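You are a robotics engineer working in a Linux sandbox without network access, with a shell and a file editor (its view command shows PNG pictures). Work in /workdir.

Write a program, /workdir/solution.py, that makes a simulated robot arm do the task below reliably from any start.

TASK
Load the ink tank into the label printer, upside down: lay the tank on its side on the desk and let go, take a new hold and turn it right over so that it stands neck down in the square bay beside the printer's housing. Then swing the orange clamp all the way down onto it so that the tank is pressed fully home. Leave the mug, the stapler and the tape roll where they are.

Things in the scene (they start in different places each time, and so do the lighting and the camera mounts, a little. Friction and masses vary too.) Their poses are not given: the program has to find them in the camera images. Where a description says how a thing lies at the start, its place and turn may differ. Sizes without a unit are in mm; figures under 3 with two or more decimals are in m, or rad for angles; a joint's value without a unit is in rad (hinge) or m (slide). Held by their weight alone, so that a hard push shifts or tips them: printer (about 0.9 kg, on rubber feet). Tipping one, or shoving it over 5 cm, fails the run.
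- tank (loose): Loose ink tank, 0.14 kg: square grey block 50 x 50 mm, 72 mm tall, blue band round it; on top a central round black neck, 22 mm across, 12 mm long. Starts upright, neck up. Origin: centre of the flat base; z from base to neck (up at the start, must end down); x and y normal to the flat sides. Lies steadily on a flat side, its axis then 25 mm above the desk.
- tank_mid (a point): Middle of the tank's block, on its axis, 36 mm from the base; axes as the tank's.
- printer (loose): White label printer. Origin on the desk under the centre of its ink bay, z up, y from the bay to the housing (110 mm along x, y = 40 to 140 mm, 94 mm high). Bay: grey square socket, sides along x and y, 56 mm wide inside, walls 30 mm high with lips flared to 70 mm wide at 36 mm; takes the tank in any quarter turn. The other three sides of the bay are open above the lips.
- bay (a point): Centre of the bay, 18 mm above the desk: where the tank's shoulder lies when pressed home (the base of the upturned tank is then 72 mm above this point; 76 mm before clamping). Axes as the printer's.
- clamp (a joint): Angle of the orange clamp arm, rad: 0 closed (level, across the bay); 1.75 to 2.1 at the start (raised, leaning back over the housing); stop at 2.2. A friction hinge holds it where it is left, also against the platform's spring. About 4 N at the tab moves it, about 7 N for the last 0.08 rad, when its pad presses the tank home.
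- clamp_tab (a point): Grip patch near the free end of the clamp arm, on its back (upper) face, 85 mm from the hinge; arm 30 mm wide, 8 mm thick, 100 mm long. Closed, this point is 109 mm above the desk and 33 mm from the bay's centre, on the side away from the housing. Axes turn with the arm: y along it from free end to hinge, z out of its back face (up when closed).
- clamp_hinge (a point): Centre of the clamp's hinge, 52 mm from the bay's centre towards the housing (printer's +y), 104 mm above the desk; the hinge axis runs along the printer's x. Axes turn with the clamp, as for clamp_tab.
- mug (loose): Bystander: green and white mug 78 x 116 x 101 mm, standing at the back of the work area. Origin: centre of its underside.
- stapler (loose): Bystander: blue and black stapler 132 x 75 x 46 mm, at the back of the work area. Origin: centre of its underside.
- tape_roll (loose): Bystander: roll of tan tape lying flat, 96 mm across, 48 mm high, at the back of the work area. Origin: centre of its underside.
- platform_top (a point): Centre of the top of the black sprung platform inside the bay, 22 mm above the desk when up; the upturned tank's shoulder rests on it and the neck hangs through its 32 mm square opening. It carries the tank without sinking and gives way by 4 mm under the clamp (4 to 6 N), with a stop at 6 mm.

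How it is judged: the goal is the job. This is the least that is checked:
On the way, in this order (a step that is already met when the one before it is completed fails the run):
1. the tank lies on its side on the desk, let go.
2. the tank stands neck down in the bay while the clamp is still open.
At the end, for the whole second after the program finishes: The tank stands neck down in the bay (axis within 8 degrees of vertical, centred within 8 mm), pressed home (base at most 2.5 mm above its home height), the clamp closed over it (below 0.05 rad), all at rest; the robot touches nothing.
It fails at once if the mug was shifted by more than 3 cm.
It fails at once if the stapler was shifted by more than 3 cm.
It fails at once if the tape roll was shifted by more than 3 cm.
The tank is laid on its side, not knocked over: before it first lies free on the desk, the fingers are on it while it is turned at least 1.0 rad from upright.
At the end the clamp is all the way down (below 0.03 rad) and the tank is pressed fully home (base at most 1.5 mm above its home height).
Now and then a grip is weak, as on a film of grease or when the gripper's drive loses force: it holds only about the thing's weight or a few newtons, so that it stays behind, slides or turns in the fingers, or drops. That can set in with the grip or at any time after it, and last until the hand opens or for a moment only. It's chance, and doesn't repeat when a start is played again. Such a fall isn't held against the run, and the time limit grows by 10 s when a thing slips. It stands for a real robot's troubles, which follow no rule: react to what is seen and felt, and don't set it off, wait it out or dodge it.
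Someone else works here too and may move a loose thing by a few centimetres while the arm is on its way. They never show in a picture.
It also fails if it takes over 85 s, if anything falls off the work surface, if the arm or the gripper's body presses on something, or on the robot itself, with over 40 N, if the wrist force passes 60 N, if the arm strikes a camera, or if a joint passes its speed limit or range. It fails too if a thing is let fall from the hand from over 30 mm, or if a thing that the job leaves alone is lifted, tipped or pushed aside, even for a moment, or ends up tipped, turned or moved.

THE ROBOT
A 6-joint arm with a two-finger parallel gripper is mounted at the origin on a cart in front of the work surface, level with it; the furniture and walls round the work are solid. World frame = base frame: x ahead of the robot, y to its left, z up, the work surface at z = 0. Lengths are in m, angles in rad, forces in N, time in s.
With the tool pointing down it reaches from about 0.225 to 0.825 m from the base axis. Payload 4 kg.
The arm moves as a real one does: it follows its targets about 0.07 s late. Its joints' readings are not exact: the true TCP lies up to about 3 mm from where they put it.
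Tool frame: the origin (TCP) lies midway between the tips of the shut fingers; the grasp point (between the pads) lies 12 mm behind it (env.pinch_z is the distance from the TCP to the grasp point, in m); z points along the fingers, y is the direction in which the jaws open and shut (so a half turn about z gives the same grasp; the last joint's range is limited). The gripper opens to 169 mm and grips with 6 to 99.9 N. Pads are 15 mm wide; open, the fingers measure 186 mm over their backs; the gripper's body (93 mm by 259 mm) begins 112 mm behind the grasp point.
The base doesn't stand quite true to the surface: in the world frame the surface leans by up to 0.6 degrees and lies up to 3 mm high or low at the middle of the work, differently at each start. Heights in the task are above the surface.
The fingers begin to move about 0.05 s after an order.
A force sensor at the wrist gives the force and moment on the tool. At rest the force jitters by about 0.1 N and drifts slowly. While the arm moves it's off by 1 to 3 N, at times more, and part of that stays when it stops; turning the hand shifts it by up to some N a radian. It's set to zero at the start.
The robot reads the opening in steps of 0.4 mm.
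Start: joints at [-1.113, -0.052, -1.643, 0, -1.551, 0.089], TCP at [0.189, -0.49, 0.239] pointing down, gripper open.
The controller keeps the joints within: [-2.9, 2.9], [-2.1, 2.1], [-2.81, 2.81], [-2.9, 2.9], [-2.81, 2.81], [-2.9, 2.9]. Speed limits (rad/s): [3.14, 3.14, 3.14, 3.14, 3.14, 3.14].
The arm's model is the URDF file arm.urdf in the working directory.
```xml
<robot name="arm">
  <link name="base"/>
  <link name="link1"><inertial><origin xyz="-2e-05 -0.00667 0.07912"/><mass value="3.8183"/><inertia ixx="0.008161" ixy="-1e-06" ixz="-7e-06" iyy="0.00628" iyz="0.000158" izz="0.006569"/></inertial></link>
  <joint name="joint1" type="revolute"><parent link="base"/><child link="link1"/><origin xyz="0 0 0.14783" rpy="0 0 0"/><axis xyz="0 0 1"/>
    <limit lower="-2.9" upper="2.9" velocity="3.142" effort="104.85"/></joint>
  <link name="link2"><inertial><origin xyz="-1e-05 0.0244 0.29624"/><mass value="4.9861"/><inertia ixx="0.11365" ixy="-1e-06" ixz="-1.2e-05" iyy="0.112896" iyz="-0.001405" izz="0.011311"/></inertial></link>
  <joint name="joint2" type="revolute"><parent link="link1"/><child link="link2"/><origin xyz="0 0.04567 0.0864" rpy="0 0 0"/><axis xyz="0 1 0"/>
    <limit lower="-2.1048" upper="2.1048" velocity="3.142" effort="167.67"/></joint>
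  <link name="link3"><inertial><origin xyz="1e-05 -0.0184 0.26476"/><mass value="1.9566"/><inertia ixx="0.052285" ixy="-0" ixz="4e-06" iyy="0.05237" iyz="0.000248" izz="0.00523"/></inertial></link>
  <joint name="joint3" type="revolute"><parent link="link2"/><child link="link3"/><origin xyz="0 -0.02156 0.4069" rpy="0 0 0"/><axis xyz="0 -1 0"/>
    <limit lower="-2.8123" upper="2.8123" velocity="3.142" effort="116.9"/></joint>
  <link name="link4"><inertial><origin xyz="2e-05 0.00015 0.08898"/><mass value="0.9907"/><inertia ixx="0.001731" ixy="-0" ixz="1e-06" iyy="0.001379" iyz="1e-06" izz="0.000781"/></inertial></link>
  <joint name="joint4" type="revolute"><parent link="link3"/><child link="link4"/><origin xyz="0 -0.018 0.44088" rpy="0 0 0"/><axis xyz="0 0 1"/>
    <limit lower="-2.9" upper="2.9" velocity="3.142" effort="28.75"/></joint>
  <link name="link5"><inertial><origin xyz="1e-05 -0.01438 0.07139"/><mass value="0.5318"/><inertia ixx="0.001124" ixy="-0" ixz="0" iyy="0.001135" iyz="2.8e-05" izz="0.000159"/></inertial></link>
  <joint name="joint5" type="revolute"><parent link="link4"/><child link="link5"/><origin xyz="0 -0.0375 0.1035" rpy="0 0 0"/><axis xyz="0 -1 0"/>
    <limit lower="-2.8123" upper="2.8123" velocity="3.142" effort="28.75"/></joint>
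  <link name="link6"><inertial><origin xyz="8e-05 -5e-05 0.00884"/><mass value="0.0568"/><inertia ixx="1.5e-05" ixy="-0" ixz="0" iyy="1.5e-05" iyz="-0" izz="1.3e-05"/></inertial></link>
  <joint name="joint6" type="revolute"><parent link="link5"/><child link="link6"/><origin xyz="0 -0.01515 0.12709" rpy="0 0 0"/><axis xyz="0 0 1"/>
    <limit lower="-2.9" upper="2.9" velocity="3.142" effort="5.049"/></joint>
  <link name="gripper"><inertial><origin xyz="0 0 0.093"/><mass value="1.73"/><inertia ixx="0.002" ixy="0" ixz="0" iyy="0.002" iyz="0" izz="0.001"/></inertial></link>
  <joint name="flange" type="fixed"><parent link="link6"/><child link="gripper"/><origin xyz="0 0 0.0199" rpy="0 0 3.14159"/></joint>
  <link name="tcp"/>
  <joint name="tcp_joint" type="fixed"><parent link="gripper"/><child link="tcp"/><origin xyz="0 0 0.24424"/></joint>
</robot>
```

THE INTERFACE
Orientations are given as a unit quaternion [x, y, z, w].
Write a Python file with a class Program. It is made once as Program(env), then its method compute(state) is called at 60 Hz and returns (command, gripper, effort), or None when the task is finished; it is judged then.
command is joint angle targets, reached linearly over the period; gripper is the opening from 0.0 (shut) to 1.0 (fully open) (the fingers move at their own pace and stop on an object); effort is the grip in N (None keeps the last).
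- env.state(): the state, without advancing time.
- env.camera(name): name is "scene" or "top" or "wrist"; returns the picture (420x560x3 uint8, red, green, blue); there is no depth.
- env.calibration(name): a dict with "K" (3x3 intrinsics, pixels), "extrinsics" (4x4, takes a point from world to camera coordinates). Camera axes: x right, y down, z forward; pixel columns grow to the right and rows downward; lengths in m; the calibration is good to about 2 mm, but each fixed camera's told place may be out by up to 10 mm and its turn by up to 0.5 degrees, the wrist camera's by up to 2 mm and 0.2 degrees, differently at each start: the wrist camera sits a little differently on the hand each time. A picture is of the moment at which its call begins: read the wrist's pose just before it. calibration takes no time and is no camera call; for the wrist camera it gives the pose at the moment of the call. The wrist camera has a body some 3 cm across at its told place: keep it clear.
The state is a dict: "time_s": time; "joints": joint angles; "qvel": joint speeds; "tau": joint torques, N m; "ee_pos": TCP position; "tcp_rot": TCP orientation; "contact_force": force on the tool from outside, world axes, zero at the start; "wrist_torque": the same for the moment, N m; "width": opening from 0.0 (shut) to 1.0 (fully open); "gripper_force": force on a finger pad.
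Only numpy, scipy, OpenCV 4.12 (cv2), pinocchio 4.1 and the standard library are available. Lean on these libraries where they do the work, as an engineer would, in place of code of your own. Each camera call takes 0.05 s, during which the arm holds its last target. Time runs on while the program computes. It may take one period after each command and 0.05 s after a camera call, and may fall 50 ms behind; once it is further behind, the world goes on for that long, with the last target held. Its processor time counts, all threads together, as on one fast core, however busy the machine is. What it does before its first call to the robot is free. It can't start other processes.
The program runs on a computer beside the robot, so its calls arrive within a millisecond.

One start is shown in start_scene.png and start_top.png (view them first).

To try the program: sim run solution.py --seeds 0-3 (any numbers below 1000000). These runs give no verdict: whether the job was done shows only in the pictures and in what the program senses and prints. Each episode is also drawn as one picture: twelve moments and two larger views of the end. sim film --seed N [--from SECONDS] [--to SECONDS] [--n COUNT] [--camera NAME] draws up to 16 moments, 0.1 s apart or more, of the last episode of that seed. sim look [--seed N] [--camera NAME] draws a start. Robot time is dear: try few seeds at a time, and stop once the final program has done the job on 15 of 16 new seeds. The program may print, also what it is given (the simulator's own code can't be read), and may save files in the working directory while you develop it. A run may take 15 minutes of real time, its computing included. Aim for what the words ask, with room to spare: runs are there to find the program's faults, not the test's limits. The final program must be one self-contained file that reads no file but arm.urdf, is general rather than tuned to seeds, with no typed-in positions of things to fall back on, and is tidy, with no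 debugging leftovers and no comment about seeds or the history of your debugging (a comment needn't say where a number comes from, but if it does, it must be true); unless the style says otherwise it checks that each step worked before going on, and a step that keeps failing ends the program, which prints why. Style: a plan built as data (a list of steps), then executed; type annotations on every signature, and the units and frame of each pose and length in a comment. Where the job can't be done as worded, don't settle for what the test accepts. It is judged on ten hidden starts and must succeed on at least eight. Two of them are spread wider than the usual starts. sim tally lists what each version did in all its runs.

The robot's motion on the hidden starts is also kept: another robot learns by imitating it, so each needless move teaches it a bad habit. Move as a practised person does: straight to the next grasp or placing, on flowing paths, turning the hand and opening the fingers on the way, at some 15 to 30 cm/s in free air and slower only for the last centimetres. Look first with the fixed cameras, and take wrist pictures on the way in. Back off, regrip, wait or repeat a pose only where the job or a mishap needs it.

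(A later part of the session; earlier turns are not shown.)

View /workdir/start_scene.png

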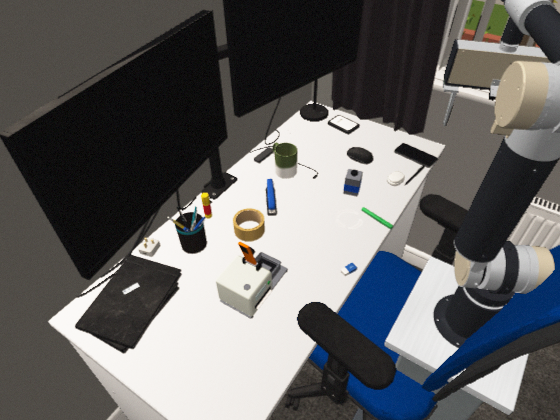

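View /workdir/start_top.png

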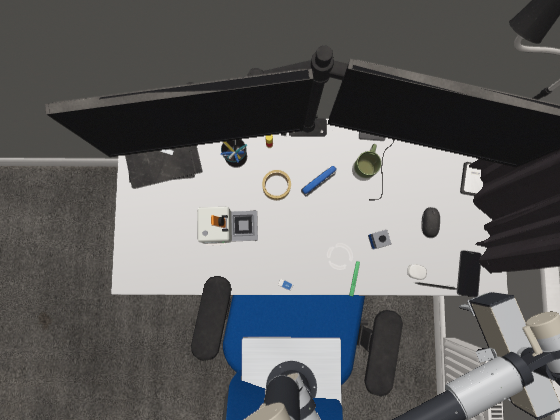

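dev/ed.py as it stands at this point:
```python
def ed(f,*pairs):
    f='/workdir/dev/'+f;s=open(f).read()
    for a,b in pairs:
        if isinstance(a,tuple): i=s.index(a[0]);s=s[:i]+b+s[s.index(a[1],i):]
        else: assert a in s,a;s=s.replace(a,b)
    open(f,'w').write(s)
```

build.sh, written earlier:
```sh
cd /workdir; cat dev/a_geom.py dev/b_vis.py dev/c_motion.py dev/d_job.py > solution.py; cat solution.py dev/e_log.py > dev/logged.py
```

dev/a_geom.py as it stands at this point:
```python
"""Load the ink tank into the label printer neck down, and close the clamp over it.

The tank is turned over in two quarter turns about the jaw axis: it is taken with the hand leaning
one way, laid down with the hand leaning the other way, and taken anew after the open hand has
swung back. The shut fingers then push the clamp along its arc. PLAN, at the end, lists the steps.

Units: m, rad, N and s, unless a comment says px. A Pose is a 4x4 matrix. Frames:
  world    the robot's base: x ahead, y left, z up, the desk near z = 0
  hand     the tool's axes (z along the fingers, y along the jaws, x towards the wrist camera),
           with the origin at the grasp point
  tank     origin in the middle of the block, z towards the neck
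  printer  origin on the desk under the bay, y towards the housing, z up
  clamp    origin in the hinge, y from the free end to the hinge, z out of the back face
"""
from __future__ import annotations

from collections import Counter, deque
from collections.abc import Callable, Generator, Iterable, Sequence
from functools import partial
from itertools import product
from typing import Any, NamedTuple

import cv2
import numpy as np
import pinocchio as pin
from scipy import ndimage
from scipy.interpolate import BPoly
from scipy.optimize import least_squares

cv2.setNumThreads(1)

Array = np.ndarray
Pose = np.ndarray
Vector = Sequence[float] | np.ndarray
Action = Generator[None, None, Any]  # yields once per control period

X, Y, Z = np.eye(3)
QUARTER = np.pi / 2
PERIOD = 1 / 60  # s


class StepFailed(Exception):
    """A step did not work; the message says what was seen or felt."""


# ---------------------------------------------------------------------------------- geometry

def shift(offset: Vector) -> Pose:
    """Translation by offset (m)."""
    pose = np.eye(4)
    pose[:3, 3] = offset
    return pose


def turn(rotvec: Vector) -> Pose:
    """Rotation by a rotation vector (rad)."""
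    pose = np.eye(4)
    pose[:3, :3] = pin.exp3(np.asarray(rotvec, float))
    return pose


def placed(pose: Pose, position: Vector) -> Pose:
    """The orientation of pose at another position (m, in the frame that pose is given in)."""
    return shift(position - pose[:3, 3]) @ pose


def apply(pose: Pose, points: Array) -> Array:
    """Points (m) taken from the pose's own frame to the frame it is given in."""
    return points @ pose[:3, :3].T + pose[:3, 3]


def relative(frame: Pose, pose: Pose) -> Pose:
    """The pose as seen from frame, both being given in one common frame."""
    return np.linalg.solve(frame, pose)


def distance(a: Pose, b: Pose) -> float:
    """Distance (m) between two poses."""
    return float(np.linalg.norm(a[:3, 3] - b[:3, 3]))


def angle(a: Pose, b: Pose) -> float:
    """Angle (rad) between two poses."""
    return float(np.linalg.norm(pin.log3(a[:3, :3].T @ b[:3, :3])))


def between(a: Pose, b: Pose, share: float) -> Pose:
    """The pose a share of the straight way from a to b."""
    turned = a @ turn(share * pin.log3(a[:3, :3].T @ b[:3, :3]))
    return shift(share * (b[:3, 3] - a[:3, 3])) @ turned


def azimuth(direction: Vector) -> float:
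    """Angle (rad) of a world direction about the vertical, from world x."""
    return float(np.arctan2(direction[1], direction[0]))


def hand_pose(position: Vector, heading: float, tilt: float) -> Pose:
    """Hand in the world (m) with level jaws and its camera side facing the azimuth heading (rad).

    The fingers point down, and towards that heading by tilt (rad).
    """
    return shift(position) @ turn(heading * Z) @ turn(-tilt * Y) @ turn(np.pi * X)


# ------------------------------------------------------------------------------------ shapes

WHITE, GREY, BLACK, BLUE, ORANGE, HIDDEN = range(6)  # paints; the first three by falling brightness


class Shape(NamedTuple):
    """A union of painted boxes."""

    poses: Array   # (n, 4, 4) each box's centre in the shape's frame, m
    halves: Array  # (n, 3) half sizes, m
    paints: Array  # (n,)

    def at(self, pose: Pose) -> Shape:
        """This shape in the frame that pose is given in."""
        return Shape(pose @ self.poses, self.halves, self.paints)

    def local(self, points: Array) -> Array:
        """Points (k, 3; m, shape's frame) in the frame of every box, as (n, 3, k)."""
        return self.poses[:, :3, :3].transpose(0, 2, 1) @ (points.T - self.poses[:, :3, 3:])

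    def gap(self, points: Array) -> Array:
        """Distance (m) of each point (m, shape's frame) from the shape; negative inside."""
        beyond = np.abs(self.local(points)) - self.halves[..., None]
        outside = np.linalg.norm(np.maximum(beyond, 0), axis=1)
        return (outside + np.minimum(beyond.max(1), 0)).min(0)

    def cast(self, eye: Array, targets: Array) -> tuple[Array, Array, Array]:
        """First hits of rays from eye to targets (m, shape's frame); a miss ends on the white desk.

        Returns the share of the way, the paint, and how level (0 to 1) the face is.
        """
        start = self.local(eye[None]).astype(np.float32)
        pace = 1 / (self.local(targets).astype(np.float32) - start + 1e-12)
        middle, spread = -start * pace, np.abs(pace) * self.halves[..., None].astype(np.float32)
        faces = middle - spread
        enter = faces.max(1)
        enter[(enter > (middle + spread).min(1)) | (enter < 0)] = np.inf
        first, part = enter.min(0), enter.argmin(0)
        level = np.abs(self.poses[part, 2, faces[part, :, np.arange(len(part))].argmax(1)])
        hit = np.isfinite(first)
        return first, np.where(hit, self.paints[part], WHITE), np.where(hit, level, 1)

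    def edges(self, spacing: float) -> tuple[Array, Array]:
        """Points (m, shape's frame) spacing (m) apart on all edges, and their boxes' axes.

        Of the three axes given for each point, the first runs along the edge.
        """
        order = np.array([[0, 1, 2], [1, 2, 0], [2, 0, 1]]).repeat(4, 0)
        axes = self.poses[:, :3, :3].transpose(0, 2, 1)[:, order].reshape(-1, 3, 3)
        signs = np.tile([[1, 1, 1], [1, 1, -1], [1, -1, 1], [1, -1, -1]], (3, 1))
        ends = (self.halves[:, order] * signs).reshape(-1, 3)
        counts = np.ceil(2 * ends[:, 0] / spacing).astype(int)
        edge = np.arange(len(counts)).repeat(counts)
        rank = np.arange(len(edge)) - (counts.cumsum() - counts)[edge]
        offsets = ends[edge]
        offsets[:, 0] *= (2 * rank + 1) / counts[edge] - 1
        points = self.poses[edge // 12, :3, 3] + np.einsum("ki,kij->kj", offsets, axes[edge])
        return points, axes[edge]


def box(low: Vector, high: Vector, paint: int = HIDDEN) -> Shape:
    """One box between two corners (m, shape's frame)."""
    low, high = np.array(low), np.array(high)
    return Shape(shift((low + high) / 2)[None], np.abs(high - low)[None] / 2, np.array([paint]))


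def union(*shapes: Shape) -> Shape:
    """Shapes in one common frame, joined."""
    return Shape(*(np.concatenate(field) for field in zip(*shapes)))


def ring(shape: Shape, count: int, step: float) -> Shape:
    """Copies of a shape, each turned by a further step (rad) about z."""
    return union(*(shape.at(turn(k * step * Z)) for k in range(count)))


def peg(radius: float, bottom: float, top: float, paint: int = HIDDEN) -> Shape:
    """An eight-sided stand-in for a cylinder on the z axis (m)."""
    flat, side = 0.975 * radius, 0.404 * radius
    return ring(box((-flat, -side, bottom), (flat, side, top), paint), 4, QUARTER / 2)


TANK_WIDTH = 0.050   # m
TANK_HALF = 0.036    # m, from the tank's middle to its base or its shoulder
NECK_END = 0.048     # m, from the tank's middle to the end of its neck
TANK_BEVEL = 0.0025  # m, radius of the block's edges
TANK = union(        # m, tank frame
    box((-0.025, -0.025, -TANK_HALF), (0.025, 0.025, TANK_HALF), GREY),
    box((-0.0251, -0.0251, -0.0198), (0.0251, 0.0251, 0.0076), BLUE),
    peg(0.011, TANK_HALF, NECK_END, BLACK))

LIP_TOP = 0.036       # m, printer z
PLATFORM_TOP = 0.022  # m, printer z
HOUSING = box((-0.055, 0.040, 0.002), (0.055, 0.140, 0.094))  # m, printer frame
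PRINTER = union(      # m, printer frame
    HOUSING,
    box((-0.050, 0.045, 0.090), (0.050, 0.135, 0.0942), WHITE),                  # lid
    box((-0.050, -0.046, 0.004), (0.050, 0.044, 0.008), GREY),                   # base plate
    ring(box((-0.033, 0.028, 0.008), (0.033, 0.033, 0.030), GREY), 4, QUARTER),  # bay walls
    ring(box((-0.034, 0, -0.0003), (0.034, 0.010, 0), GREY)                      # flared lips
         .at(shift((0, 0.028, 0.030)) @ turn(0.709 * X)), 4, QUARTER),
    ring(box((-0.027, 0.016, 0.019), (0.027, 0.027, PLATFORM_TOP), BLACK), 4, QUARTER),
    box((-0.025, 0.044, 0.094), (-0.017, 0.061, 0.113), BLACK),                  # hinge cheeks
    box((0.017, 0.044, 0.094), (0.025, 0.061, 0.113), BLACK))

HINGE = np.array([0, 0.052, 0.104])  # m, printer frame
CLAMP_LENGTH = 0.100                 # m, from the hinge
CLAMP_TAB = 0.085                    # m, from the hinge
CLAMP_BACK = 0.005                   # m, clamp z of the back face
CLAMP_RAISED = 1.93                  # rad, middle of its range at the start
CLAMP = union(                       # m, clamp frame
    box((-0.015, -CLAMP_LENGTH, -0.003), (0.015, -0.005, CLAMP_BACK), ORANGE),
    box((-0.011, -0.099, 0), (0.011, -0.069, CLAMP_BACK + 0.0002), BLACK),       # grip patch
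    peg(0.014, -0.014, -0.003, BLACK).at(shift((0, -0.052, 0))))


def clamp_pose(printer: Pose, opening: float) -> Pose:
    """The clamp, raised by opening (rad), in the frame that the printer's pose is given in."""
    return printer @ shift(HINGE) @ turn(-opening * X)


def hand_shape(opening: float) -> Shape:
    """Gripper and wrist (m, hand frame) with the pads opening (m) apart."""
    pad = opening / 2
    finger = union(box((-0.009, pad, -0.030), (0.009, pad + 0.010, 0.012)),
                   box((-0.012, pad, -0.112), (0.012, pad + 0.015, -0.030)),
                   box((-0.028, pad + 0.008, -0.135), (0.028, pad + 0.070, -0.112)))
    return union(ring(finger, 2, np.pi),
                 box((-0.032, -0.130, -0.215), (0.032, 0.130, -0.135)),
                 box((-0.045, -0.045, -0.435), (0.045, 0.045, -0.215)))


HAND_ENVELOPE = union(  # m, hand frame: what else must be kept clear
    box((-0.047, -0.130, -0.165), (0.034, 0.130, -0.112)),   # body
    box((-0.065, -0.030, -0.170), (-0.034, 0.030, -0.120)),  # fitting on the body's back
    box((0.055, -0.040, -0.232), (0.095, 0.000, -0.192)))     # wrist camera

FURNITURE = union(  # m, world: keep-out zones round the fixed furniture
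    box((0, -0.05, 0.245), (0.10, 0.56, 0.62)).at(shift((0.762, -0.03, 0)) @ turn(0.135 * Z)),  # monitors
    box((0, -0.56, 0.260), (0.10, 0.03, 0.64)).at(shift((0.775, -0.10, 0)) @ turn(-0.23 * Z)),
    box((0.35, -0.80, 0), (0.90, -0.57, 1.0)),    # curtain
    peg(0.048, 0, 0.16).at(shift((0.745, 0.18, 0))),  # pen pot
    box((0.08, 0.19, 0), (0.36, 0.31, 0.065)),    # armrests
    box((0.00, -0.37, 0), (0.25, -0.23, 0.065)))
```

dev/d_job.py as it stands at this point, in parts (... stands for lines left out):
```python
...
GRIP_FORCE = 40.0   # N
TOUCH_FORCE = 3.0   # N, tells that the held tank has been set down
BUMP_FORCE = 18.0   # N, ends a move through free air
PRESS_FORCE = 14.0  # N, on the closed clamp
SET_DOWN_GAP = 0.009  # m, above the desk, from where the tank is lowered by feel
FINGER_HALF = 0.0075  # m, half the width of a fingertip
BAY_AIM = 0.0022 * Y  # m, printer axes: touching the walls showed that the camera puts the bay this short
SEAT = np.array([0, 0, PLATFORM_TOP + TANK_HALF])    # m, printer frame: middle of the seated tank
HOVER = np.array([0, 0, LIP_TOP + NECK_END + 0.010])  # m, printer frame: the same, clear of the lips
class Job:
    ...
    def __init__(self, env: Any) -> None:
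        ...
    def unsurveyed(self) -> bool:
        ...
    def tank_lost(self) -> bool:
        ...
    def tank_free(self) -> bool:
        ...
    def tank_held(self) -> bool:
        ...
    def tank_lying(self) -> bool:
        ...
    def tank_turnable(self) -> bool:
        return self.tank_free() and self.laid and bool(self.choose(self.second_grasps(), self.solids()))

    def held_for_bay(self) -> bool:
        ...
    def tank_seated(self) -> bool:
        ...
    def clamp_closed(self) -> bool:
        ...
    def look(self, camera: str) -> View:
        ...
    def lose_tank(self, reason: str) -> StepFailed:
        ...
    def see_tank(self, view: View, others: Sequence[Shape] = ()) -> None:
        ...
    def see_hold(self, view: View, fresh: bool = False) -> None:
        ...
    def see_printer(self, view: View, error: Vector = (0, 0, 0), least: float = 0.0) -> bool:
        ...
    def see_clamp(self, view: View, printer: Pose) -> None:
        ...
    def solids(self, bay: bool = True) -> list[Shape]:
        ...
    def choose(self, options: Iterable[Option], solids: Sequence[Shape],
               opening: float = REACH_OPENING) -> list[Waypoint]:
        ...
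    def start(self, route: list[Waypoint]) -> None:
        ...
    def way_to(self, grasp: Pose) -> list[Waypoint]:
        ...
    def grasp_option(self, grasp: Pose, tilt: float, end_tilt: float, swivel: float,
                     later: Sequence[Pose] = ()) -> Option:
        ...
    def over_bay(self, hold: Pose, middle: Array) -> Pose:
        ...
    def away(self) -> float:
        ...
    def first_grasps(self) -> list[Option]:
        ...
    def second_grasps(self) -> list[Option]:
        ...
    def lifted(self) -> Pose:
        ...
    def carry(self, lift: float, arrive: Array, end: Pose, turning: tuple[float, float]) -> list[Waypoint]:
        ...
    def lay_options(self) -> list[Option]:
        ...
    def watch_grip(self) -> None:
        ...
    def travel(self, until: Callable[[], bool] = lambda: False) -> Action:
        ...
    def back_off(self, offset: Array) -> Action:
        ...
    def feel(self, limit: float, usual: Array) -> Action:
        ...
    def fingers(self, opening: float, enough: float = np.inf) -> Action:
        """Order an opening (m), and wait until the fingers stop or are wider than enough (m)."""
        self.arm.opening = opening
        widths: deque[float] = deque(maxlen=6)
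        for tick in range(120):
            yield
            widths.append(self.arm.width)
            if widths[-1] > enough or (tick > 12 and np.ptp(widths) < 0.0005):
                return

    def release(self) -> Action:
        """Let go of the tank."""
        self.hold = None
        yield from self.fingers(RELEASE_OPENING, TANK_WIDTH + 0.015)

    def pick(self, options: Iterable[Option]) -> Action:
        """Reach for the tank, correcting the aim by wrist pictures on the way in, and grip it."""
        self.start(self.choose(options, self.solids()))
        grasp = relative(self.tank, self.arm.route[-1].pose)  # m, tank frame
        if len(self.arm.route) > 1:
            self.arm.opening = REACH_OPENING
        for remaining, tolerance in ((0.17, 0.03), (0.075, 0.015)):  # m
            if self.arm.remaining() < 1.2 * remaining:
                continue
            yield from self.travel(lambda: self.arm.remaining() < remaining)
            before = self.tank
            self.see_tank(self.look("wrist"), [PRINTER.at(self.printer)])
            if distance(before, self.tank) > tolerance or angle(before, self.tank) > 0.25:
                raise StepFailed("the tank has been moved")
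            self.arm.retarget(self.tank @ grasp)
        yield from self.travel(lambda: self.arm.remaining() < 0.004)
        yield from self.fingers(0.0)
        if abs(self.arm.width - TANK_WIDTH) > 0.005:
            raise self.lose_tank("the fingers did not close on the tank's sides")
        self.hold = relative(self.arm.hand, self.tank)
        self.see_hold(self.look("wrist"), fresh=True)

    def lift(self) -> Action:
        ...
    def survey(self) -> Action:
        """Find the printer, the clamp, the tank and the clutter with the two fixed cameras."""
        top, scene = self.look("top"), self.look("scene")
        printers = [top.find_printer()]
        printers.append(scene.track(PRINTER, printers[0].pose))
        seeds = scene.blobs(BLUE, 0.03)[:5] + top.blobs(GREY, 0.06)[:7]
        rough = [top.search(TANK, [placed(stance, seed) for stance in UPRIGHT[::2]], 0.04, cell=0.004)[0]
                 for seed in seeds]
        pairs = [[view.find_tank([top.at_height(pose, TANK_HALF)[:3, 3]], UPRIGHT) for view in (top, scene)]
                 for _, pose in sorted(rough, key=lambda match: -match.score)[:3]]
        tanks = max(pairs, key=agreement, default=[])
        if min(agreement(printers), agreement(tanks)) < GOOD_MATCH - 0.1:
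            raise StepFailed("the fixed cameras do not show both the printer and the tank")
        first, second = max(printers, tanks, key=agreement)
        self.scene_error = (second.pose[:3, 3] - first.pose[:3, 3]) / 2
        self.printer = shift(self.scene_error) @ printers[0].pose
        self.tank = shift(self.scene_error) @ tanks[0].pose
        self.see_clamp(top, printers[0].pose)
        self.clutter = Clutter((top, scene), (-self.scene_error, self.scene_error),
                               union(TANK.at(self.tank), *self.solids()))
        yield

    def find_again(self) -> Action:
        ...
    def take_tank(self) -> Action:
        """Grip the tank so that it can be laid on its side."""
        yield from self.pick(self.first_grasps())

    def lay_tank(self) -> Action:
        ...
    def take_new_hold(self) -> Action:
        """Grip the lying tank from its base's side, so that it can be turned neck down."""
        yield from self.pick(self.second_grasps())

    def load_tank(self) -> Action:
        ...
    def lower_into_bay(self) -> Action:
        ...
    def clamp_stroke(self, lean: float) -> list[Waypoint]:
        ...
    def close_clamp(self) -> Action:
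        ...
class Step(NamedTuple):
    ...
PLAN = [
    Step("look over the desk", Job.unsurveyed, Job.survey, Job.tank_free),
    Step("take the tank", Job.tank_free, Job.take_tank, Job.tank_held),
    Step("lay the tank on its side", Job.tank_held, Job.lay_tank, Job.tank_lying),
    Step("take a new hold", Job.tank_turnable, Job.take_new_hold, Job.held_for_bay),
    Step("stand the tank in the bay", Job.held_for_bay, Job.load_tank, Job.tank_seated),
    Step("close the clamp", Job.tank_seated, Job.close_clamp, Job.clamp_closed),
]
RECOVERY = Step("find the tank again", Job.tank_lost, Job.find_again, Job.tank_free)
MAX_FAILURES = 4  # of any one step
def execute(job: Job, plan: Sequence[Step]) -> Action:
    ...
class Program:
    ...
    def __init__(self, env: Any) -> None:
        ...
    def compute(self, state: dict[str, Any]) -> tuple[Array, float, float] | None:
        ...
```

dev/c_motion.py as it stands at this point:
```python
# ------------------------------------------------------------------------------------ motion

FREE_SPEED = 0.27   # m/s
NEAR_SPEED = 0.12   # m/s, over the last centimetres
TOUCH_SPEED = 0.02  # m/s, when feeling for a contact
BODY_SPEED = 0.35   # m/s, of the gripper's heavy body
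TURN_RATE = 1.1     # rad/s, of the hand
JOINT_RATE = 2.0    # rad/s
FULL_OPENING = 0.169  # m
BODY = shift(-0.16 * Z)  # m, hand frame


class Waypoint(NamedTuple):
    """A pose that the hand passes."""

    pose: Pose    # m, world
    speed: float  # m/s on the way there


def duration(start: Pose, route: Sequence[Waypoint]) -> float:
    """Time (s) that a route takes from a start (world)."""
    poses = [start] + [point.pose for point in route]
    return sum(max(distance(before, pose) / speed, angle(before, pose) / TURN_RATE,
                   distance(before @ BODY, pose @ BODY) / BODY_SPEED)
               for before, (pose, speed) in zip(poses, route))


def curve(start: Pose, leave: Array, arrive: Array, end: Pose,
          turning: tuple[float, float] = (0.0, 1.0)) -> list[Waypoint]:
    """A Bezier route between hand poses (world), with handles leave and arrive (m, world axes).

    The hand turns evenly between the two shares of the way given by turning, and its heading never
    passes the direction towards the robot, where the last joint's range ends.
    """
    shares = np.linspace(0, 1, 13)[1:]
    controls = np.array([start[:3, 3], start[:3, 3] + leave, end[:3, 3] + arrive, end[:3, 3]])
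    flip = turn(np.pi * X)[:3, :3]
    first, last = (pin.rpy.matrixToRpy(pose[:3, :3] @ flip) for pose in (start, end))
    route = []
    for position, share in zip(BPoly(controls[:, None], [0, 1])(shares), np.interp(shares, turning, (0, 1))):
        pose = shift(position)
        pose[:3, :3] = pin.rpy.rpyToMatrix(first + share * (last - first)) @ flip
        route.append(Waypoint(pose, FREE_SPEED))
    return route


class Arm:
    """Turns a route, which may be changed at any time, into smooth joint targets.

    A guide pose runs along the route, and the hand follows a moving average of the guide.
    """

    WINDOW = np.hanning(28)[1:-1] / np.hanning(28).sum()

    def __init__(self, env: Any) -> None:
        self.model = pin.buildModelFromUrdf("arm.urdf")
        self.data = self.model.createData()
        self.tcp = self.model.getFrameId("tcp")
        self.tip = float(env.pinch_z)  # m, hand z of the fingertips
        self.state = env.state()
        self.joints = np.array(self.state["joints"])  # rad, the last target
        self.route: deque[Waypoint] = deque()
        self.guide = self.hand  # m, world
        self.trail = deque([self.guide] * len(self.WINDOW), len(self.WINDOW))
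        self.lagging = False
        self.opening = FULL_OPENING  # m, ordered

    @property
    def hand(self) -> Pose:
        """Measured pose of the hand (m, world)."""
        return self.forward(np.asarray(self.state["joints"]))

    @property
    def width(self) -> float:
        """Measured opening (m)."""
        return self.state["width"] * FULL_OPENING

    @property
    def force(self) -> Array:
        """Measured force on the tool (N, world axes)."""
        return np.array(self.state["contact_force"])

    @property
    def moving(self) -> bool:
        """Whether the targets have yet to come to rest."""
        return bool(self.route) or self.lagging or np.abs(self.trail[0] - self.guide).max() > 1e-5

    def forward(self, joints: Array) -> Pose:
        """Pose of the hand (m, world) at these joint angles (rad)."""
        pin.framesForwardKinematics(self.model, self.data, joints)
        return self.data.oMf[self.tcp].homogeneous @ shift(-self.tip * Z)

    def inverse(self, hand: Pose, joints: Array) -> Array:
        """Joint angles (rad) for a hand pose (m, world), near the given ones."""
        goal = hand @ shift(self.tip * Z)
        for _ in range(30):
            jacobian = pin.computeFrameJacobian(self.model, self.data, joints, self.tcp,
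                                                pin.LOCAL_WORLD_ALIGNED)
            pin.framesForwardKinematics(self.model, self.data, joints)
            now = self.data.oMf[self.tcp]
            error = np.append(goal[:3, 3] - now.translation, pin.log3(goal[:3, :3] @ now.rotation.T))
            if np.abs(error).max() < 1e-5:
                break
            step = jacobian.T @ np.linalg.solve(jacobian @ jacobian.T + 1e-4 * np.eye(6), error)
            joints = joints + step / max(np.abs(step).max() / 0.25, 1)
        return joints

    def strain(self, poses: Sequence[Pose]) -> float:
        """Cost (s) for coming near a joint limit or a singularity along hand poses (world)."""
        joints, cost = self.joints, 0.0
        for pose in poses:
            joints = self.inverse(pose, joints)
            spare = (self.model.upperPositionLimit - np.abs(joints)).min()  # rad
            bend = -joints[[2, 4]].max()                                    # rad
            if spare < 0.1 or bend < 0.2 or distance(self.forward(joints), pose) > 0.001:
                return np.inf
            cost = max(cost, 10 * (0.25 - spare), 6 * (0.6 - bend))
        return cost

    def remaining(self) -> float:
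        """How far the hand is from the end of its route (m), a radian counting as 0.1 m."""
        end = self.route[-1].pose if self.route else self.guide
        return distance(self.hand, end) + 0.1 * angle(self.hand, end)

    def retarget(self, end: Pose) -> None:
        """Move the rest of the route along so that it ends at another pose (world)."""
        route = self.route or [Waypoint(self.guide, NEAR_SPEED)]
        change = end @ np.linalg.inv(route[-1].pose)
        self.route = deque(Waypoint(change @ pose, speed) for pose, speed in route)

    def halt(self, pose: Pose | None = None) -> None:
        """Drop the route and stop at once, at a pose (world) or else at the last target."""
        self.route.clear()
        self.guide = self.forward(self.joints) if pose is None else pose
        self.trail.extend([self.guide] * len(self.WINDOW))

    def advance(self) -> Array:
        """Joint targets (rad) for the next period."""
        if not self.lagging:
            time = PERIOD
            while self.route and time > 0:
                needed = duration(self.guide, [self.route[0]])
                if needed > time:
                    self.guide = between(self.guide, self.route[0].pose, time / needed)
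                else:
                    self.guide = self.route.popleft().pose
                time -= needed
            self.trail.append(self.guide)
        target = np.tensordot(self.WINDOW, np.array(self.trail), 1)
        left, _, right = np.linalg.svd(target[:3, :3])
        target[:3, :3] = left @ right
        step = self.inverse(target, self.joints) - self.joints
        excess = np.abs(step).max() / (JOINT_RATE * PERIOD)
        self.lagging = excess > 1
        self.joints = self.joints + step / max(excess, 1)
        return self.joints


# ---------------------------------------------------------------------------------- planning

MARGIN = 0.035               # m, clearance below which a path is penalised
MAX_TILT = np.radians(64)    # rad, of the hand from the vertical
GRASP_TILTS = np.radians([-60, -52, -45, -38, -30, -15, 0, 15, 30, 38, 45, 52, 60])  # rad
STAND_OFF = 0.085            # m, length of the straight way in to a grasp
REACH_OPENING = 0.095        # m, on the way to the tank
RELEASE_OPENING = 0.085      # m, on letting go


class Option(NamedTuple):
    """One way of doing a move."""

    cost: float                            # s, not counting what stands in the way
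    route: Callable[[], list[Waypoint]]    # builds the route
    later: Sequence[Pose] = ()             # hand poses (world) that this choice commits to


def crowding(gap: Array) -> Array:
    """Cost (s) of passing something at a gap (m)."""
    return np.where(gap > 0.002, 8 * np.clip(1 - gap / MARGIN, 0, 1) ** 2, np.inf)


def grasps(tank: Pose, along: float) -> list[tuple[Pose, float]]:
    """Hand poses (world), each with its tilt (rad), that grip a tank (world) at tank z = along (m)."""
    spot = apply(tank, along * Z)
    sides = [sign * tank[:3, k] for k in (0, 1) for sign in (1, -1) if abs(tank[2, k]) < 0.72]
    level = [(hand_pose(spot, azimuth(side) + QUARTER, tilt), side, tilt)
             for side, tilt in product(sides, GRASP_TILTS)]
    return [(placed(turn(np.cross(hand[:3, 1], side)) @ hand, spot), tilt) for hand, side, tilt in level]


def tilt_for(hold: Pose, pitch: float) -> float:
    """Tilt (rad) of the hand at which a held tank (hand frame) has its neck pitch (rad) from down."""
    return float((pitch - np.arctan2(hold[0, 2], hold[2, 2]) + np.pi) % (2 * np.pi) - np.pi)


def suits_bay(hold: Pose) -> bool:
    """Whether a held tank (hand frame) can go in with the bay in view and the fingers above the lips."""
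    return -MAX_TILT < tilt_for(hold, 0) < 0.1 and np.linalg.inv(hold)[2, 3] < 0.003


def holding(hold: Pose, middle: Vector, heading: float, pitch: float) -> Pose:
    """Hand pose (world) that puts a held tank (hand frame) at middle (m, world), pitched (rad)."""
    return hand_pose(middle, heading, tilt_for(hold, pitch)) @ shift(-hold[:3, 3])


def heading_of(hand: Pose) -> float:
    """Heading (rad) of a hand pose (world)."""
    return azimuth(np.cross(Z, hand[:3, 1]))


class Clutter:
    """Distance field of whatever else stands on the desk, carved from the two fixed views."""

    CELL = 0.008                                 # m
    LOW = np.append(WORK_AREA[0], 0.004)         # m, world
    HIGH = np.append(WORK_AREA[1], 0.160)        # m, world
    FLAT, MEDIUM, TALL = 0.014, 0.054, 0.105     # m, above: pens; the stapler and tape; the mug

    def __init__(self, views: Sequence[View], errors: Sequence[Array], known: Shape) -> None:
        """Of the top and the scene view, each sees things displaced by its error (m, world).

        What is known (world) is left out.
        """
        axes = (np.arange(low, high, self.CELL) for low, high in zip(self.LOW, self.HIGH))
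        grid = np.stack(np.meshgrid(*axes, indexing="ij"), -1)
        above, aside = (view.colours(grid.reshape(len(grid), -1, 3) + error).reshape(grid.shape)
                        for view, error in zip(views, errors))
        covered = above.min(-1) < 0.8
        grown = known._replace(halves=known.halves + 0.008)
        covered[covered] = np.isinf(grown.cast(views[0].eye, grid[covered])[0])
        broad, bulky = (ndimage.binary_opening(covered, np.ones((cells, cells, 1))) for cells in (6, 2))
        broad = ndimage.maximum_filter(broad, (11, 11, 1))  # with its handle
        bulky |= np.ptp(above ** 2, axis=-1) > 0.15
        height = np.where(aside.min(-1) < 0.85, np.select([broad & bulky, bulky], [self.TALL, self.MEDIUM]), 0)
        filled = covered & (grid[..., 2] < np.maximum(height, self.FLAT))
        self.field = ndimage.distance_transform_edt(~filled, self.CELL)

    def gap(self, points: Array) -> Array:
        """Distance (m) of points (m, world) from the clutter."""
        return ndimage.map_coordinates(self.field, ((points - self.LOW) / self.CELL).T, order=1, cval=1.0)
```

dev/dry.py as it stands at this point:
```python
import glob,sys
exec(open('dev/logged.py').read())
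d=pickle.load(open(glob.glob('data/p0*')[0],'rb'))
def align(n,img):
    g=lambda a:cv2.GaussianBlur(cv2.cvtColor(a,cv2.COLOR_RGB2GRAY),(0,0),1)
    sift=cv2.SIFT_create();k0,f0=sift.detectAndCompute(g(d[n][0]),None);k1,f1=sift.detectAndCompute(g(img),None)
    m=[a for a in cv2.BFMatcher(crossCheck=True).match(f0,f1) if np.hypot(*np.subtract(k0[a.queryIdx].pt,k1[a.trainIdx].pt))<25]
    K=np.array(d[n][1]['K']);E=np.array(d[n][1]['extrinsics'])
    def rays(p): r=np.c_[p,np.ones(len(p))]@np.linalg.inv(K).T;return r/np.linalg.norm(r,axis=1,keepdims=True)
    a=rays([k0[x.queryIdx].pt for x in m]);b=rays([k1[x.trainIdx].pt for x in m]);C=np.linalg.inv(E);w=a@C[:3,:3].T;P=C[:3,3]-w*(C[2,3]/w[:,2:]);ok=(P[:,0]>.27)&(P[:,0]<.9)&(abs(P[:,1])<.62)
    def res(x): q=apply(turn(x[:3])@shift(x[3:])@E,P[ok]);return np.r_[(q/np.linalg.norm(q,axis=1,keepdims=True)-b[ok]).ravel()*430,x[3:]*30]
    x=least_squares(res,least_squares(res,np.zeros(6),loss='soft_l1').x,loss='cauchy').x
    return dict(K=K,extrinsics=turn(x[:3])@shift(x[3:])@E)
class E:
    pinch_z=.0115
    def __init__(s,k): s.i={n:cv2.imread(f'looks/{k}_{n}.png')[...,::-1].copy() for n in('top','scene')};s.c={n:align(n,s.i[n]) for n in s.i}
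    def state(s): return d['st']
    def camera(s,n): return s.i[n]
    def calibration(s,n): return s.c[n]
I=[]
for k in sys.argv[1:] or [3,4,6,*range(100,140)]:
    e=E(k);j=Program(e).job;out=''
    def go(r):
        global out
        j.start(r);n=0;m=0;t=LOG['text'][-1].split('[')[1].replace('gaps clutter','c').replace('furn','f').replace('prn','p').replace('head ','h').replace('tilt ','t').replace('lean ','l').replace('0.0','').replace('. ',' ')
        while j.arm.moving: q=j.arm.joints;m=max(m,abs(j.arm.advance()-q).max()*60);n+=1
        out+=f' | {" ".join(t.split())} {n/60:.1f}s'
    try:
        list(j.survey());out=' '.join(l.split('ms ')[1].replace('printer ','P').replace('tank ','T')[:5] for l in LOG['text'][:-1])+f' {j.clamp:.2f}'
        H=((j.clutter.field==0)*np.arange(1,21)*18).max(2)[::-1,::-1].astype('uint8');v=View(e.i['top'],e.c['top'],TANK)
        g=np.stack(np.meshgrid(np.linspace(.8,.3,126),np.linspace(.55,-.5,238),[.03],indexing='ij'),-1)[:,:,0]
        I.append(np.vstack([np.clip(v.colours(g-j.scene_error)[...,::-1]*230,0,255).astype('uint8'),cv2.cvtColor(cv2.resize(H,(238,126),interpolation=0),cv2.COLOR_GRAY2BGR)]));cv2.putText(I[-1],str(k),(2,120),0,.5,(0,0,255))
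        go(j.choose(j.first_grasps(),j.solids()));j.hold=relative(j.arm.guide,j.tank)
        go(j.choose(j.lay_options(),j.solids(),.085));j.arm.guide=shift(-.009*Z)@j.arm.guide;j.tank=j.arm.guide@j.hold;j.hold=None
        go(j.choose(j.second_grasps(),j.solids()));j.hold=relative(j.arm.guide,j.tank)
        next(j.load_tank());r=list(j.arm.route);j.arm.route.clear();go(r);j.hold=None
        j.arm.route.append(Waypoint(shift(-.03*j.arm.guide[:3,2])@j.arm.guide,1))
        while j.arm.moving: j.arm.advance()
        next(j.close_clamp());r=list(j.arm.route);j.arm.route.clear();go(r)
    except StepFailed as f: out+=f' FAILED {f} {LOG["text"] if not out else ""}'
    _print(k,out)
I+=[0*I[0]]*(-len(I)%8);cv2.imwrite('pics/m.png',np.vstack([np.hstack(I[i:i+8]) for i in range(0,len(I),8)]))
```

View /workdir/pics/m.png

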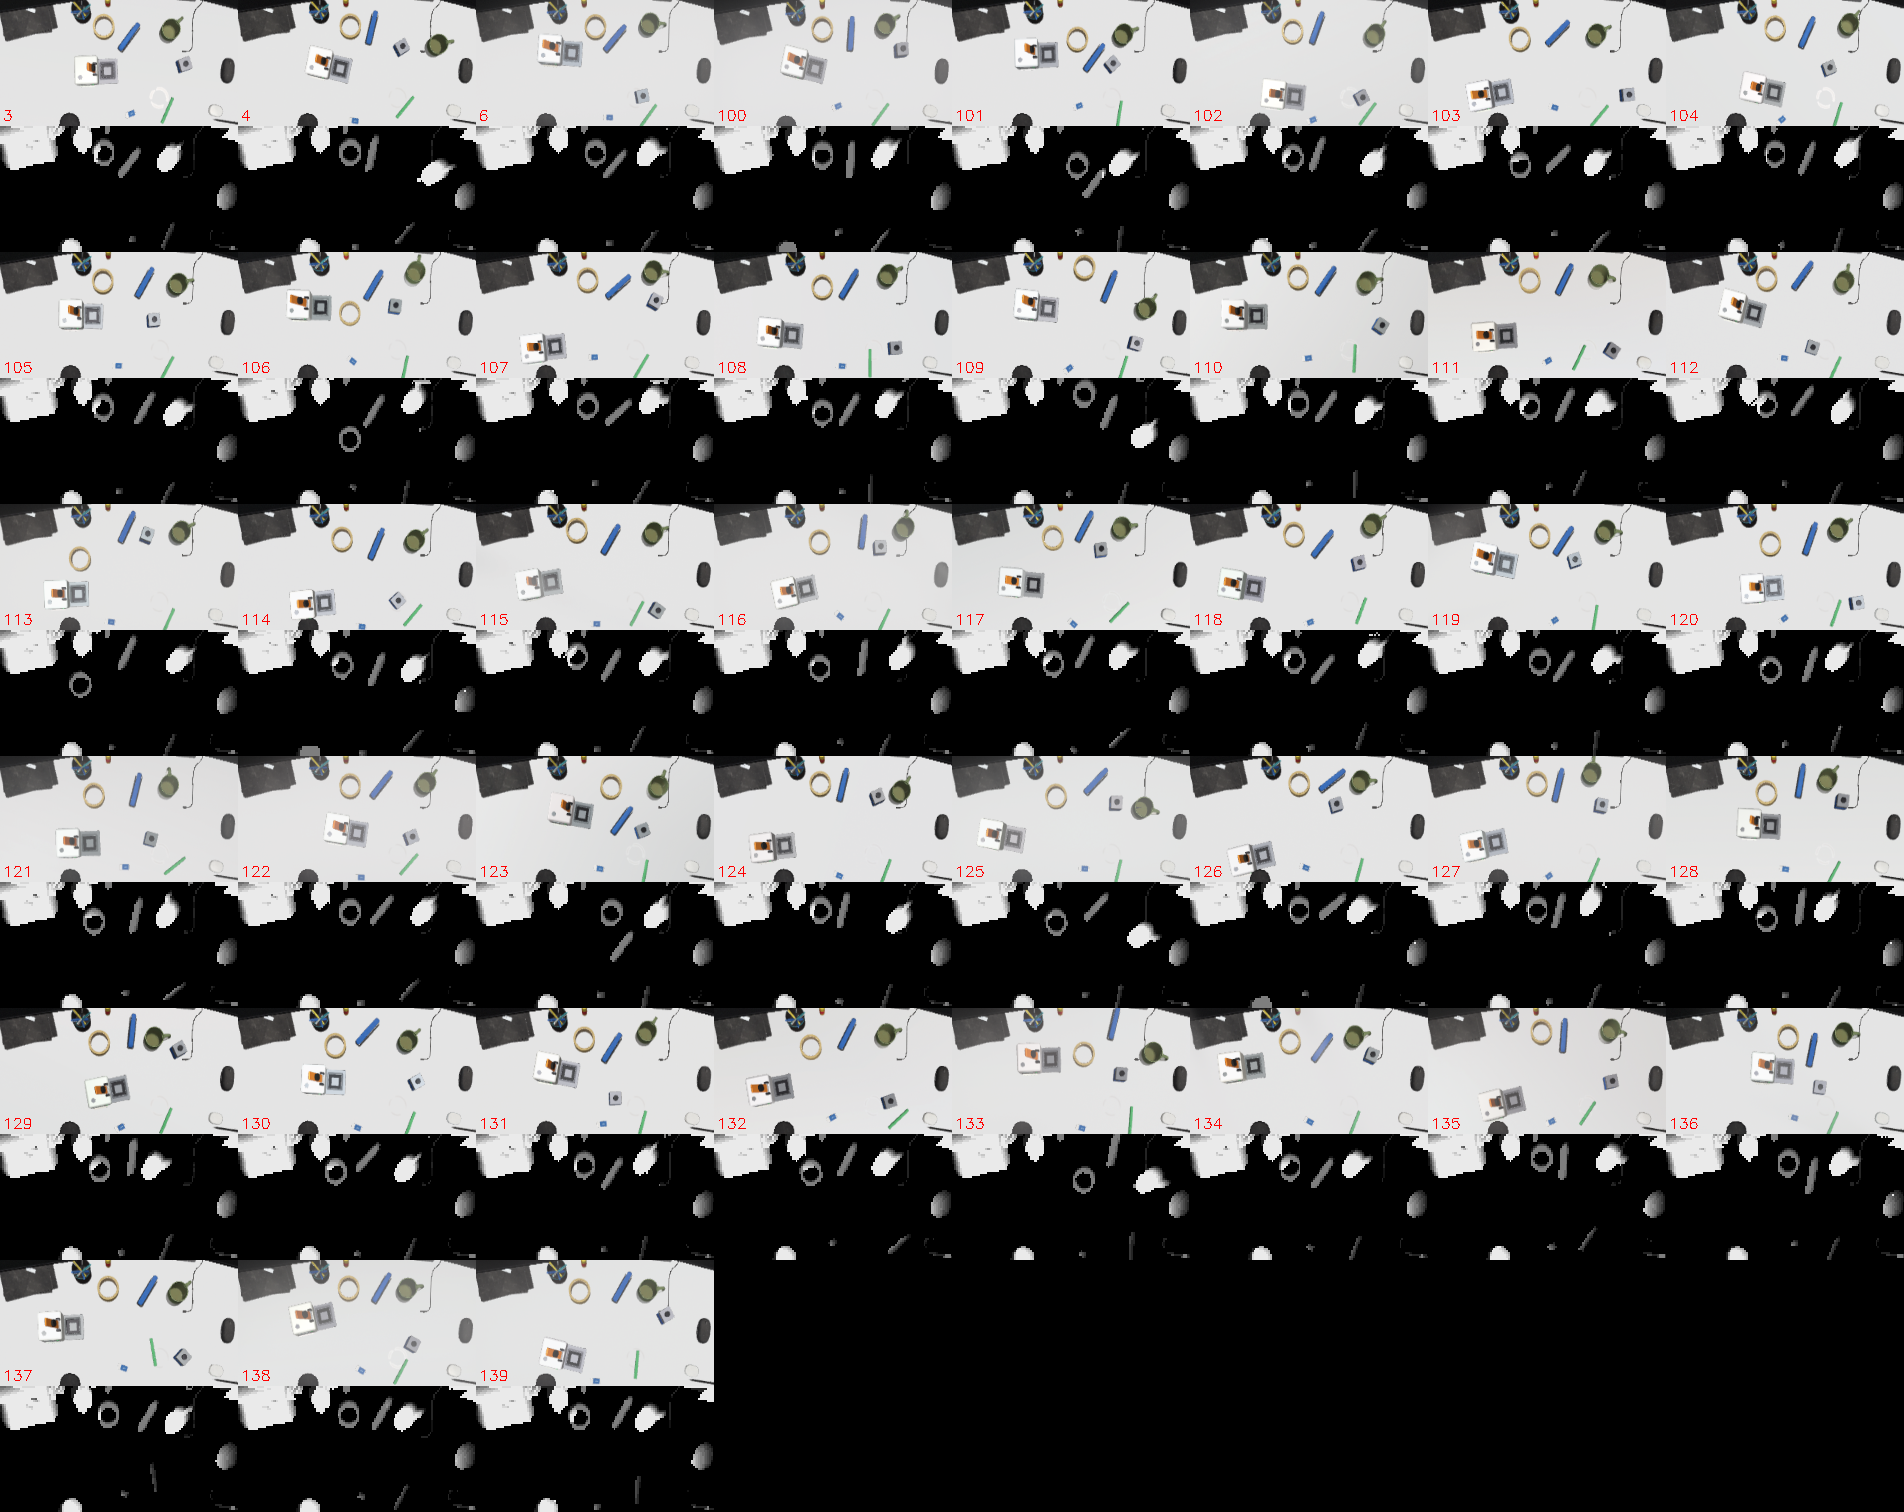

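```bash
cd /workdir/dev; python - <<'E'
from ed import ed
ed('a_geom.py',("    box((0.08, 0.19, 0), (0.36, 0.31, 0.065)),    # armrests\n","    peg(0.043, 0, 0.068).at(shift((0.300, 0.245, 0))),  # armrests\n    box((0.08, 0.20, 0), (0.30, 0.31, 0.068)),\n"))
ed('d_job.py',("union(TANK.at(self.tank), *self.solids())","union(TANK.at(self.tank), FURNITURE, *self.solids())"),
("key=lambda match: -match.score)[:3]]","key=lambda match: -match.score)[:2]]"),
("    def pick(self, options: Iterable[Option]) -> Action:","    def pick(self, options: Iterable[Option], opening: float) -> Action:"),
('"""Reach for the tank, correcting the aim by wrist pictures on the way in, and grip it."""\n        self.start(self.choose(options, self.solids()))','"""Reach for the tank with an opening (m), aiming by wrist pictures on the way in, and grip it."""\n        self.start(self.choose(options, self.solids(), opening))'),
("        if len(self.arm.route) > 1:\n            self.arm.opening = REACH_OPENING\n","        self.arm.opening = opening\n"),
("self.pick(self.first_grasps())","self.pick(self.first_grasps(), REACH_OPENING)"),("self.pick(self.second_grasps())","self.pick(self.second_grasps(), RELEASE_OPENING)"),
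("self.choose(self.second_grasps(), self.solids())","self.choose(self.second_grasps(), self.solids(), RELEASE_OPENING)"))
ed('c_motion.py',("RELEASE_OPENING = 0.085","RELEASE_OPENING = 0.078"))
ed('dry.py',("j.second_grasps(),j.solids())","j.second_grasps(),j.solids(),.078)"),("        go(j.choose(j.first_grasps()","""        if len(sys.argv)>1:
          for o in j.first_grasps():
            r=o.route();ps=[w.pose for w in r];P=np.vstack([apply(p,union(hand_shape(.095),HAND_ENVELOPE).edges(.04)[0]) for p in ps]);_print('   ',round(np.degrees(heading_of(ps[-1]))),round(np.degrees(np.arcsin(ps[-1][2,0]))),np.array([o.cost,j.clutter.gap(P).min(),FURNITURE.gap(P).min(),j.arm.strain(ps)]))
        go(j.choose(j.first_grasps()"""))
E
cd ..; sh dev/build.sh; OMP_NUM_THREADS=1 python dev/dry.py 127 | grep -v ' -[3-6][0-9] \['; OMP_NUM_THREADS=1 python dev/dry.py 126 | tail -1
cat > dev/t5.py <<'E'
exec(open('dev/u.py').read())
I=[]
for d in load(58857)['pics'][:2]:
    v=mk(d);J=cv2.resize((255*(d['img'][...,::-1]/255)**.6).astype('uint8'),None,fx=1.7,fy=1.7)
    for p in v.pixels(union(FURNITURE,v.hand,HAND_ENVELOPE.at(d['hand'])).edges(.01)[0]): cv2.circle(J,tuple((p*1.7).astype(int).tolist()),1,(0,0,255),-1)
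    I.append(J)
sheet(I,2)
for k in ('s1',52645,58857):
  out=[]
  for d in load(k)['pics']:
    if d['n']!='wrist': continue
    v=mk(d);T=d['tank'] if d['hold'] is None else d['hand']@d['hold'];P=PRINTER.at(d['printer'])
    t=time.time();a=v.track(TANK,T,[P],TANK_BEVEL);t1=time.time();b=v.track(PRINTER,d['printer'],[TANK.at(T),CLAMP.at(clamp_pose(d['printer'],d['clamp']))]);t2=time.time()
    out.append(f"{d['st']['time_s']:.1f}:T{a.score:.2f} P{b.score:.2f}/{distance(b.pose,d['printer'])*1e3:.0f} ({(t1-t)*1e3:.0f},{(t2-t1)*1e3:.0f})")
  print(k,'  '.join(out))
E
OMP_NUM_THREADS=1 python dev/t5.py
```

View /workdir/pics/m.png

```text
    168 30 [10.4842  0.0095 -0.0493     inf]
    168 38 [10.0684  0.     -0.0496     inf]
    168 45 [ 9.9703  0.     -0.0499     inf]
    168 52 [10.1141  0.     -0.0496     inf]
    168 60 [10.5747  0.     -0.0493     inf]
    -12 30 [8.2851 0.0092 0.0713 0.4311]
    -12 38 [7.8562 0.0093 0.0749 1.5432]
    -12 45 [7.7368 0.0097 0.0779    inf]
    -12 52 [7.8562 0.0102 0.081     inf]
    -12 60 [8.2851 0.0102 0.0844 1.8922]
    -102 30 [7.7656 0.0095 0.0106 0.    ]
    -102 38 [7.3367 0.0005 0.0002 0.    ]
    -102 45 [ 7.2173  0.     -0.0066  0.    ]
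    -102 52 [ 7.3367  0.     -0.0081  0.    ]
    -102 60 [ 7.7656  0.     -0.0083  0.    ]
    78 30 [9.7435 0.0414 0.01   0.    ]
    78 38 [ 9.3254  0.0408 -0.0037  0.    ]
    78 45 [ 9.2174  0.0405 -0.0472  0.    ]
    78 52 [ 9.3501  0.0404 -0.0857  0.    ]
    78 60 [ 9.7964  0.0286 -0.1148  0.    ]
127 P0.87 P0.76 0.95  0.97  0.95  0.97  1.85 | 601 -212 36.] h78 t30 l-0 c 32 f 14 p 0.412 3.7s | 480 -20 34.] h-98 t-60 l0 c 32 f 14 p 0.201 3.6s | 481 -16 25.] h-98 t38 l0 c 43 f 85 p 0.107 2.0s | 456 254 98.] h-78 t-52 l0 c 43 f 77 p 23 2.1s | 434 362 186.] h-78 t0 l0 c 1.000 f 0.122 p 25 1.6s
126 P0.82 P0.63 0.96  0.93  0.97  0.93  1.79 | 603 -93 36.] h17 t52 l0 c 46 f 89 p 0.203 3.4s | 480 -20 34.] h-56 t-38 l0 c 37 f 62 p 0.189 3.0s | 478 -17 25.] h-56 t38 l0 c 40 f 0.127 p 94 1.6s | 404 231 98.] h-77 t-52 l0 c 40 f 31 p 23 2.1s | 380 332 189.] h-77 t0 l0 c 1.000 f 0.116 p 25 1.6s
s1 2.7:T0.93 P0.00/0 (17,14)  3.3:T0.96 P0.00/0 (13,14)  4.3:T0.94 P0.00/0 (13,14)  4.7:T0.93 P0.00/0 (13,14)  6.0:T0.93 P0.00/0 (14,14)  6.8:T0.94 P0.00/0 (14,14)  8.0:T0.97 P0.00/0 (15,14)  9.1:T0.95 P0.00/0 (13,14)  9.5:T0.95 P0.00/0 (12,14)  11.0:T0.87 P0.88/10 (13,29)  11.2:T0.78 P0.90/0 (13,27)  12.2:T0.93 P0.88/1 (13,27)  13.3:T0.92 P0.88/0 (13,27)  15.4:T0.92 P0.88/0 (13,26)  16.4:T0.88 P0.86/4 (14,28)  18.0:T0.88 P0.88/1 (13,27)  19.8:T0.95 P0.86/1 (14,27)  20.8:T0.94 P0.87/1 (13,27)  21.2:T0.96 P0.90/1 (13,27)  21.4:T0.93 P0.88/1 (14,26)  21.6:T0.95 P0.88/1 (12,25)  23.4:T0.95 P0.84/0 (13,24)  24.1:T0.93 P0.86/2 (13,26)  27.3:T0.43 P0.86/2 (40,26)  27.3:T0.44 P0.85/2 (40,26)  30.0:T0.49 P0.83/2 (39,26)  30.1:T0.47 P0.82/1 (44,31)  32.8:T0.34 P0.83/2 (44,28)
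52645 2.0:T0.97 P0.00/0 (14,15)  2.5:T0.97 P0.00/0 (13,14)  3.5:T0.93 P0.00/0 (14,14)  4.0:T0.95 P0.00/0 (18,17)  7.3:T0.91 P0.90/19 (15,30)  8.4:T0.92 P0.88/19 (15,31)  9.7:T0.98 P0.00/0 (14,15)  10.8:T0.92 P0.00/0 (14,14)  11.2:T0.90 P0.00/0 (15,15)  13.0:T0.92 P0.00/0 (14,14)  13.4:T0.92 P0.00/0 (12,14)  14.9:T0.93 P0.16/2 (15,41)  15.2:T0.89 P0.18/3 (13,41)  23.9:T0.91 P0.86/6 (14,28)  27.5:T0.81 P0.90/6 (13,30)  30.5:T0.00 P0.83/2 (24,29)  31.4:T0.33 P0.66/3 (41,91)  34.5:T0.55 P0.83/1 (32,28)  35.4:T0.37 P0.63/1 (43,88)  38.6:T0.56 P0.85/1 (36,27)  39.6:T0.29 P0.64/0 (42,86)  42.9:T0.56 P0.84/1 (36,28)
58857 2.5:T0.94 P0.00/0 (16,15)  3.0:T0.96 P0.00/0 (14,14)  4.0:T0.87 P0.00/0 (15,14)  4.5:T0.85 P0.00/0 (14,14)  5.8:T0.86 P0.00/0 (13,15)  6.7:T0.87 P0.00/0 (14,15)  7.8:T0.84 P0.00/0 (15,15)  9.0:T0.87 P0.00/0 (14,14)  9.4:T0.86 P0.00/0 (13,15)  11.2:T0.92 P0.00/0 (13,15)  11.6:T0.92 P0.00/0 (13,15)  13.1:T0.84 P0.91/3 (14,27)  13.3:T0.81 P0.85/1 (14,29)  22.0:T0.89 P0.90/1 (15,30)  23.2:T0.74 P0.81/7 (42,30)  26.1:T0.38 P0.84/2 (45,30)  27.1:T0.34 P0.67/3 (45,95)  30.3:T0.36 P0.87/1 (46,26)  31.2:T0.52 P0.70/1 (40,79)  34.1:T0.39 P0.86/2 (39,26)  35.0:T0.45 P0.70/0 (41,88)  37.9:T0.36 P0.86/2 (40,25)
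```

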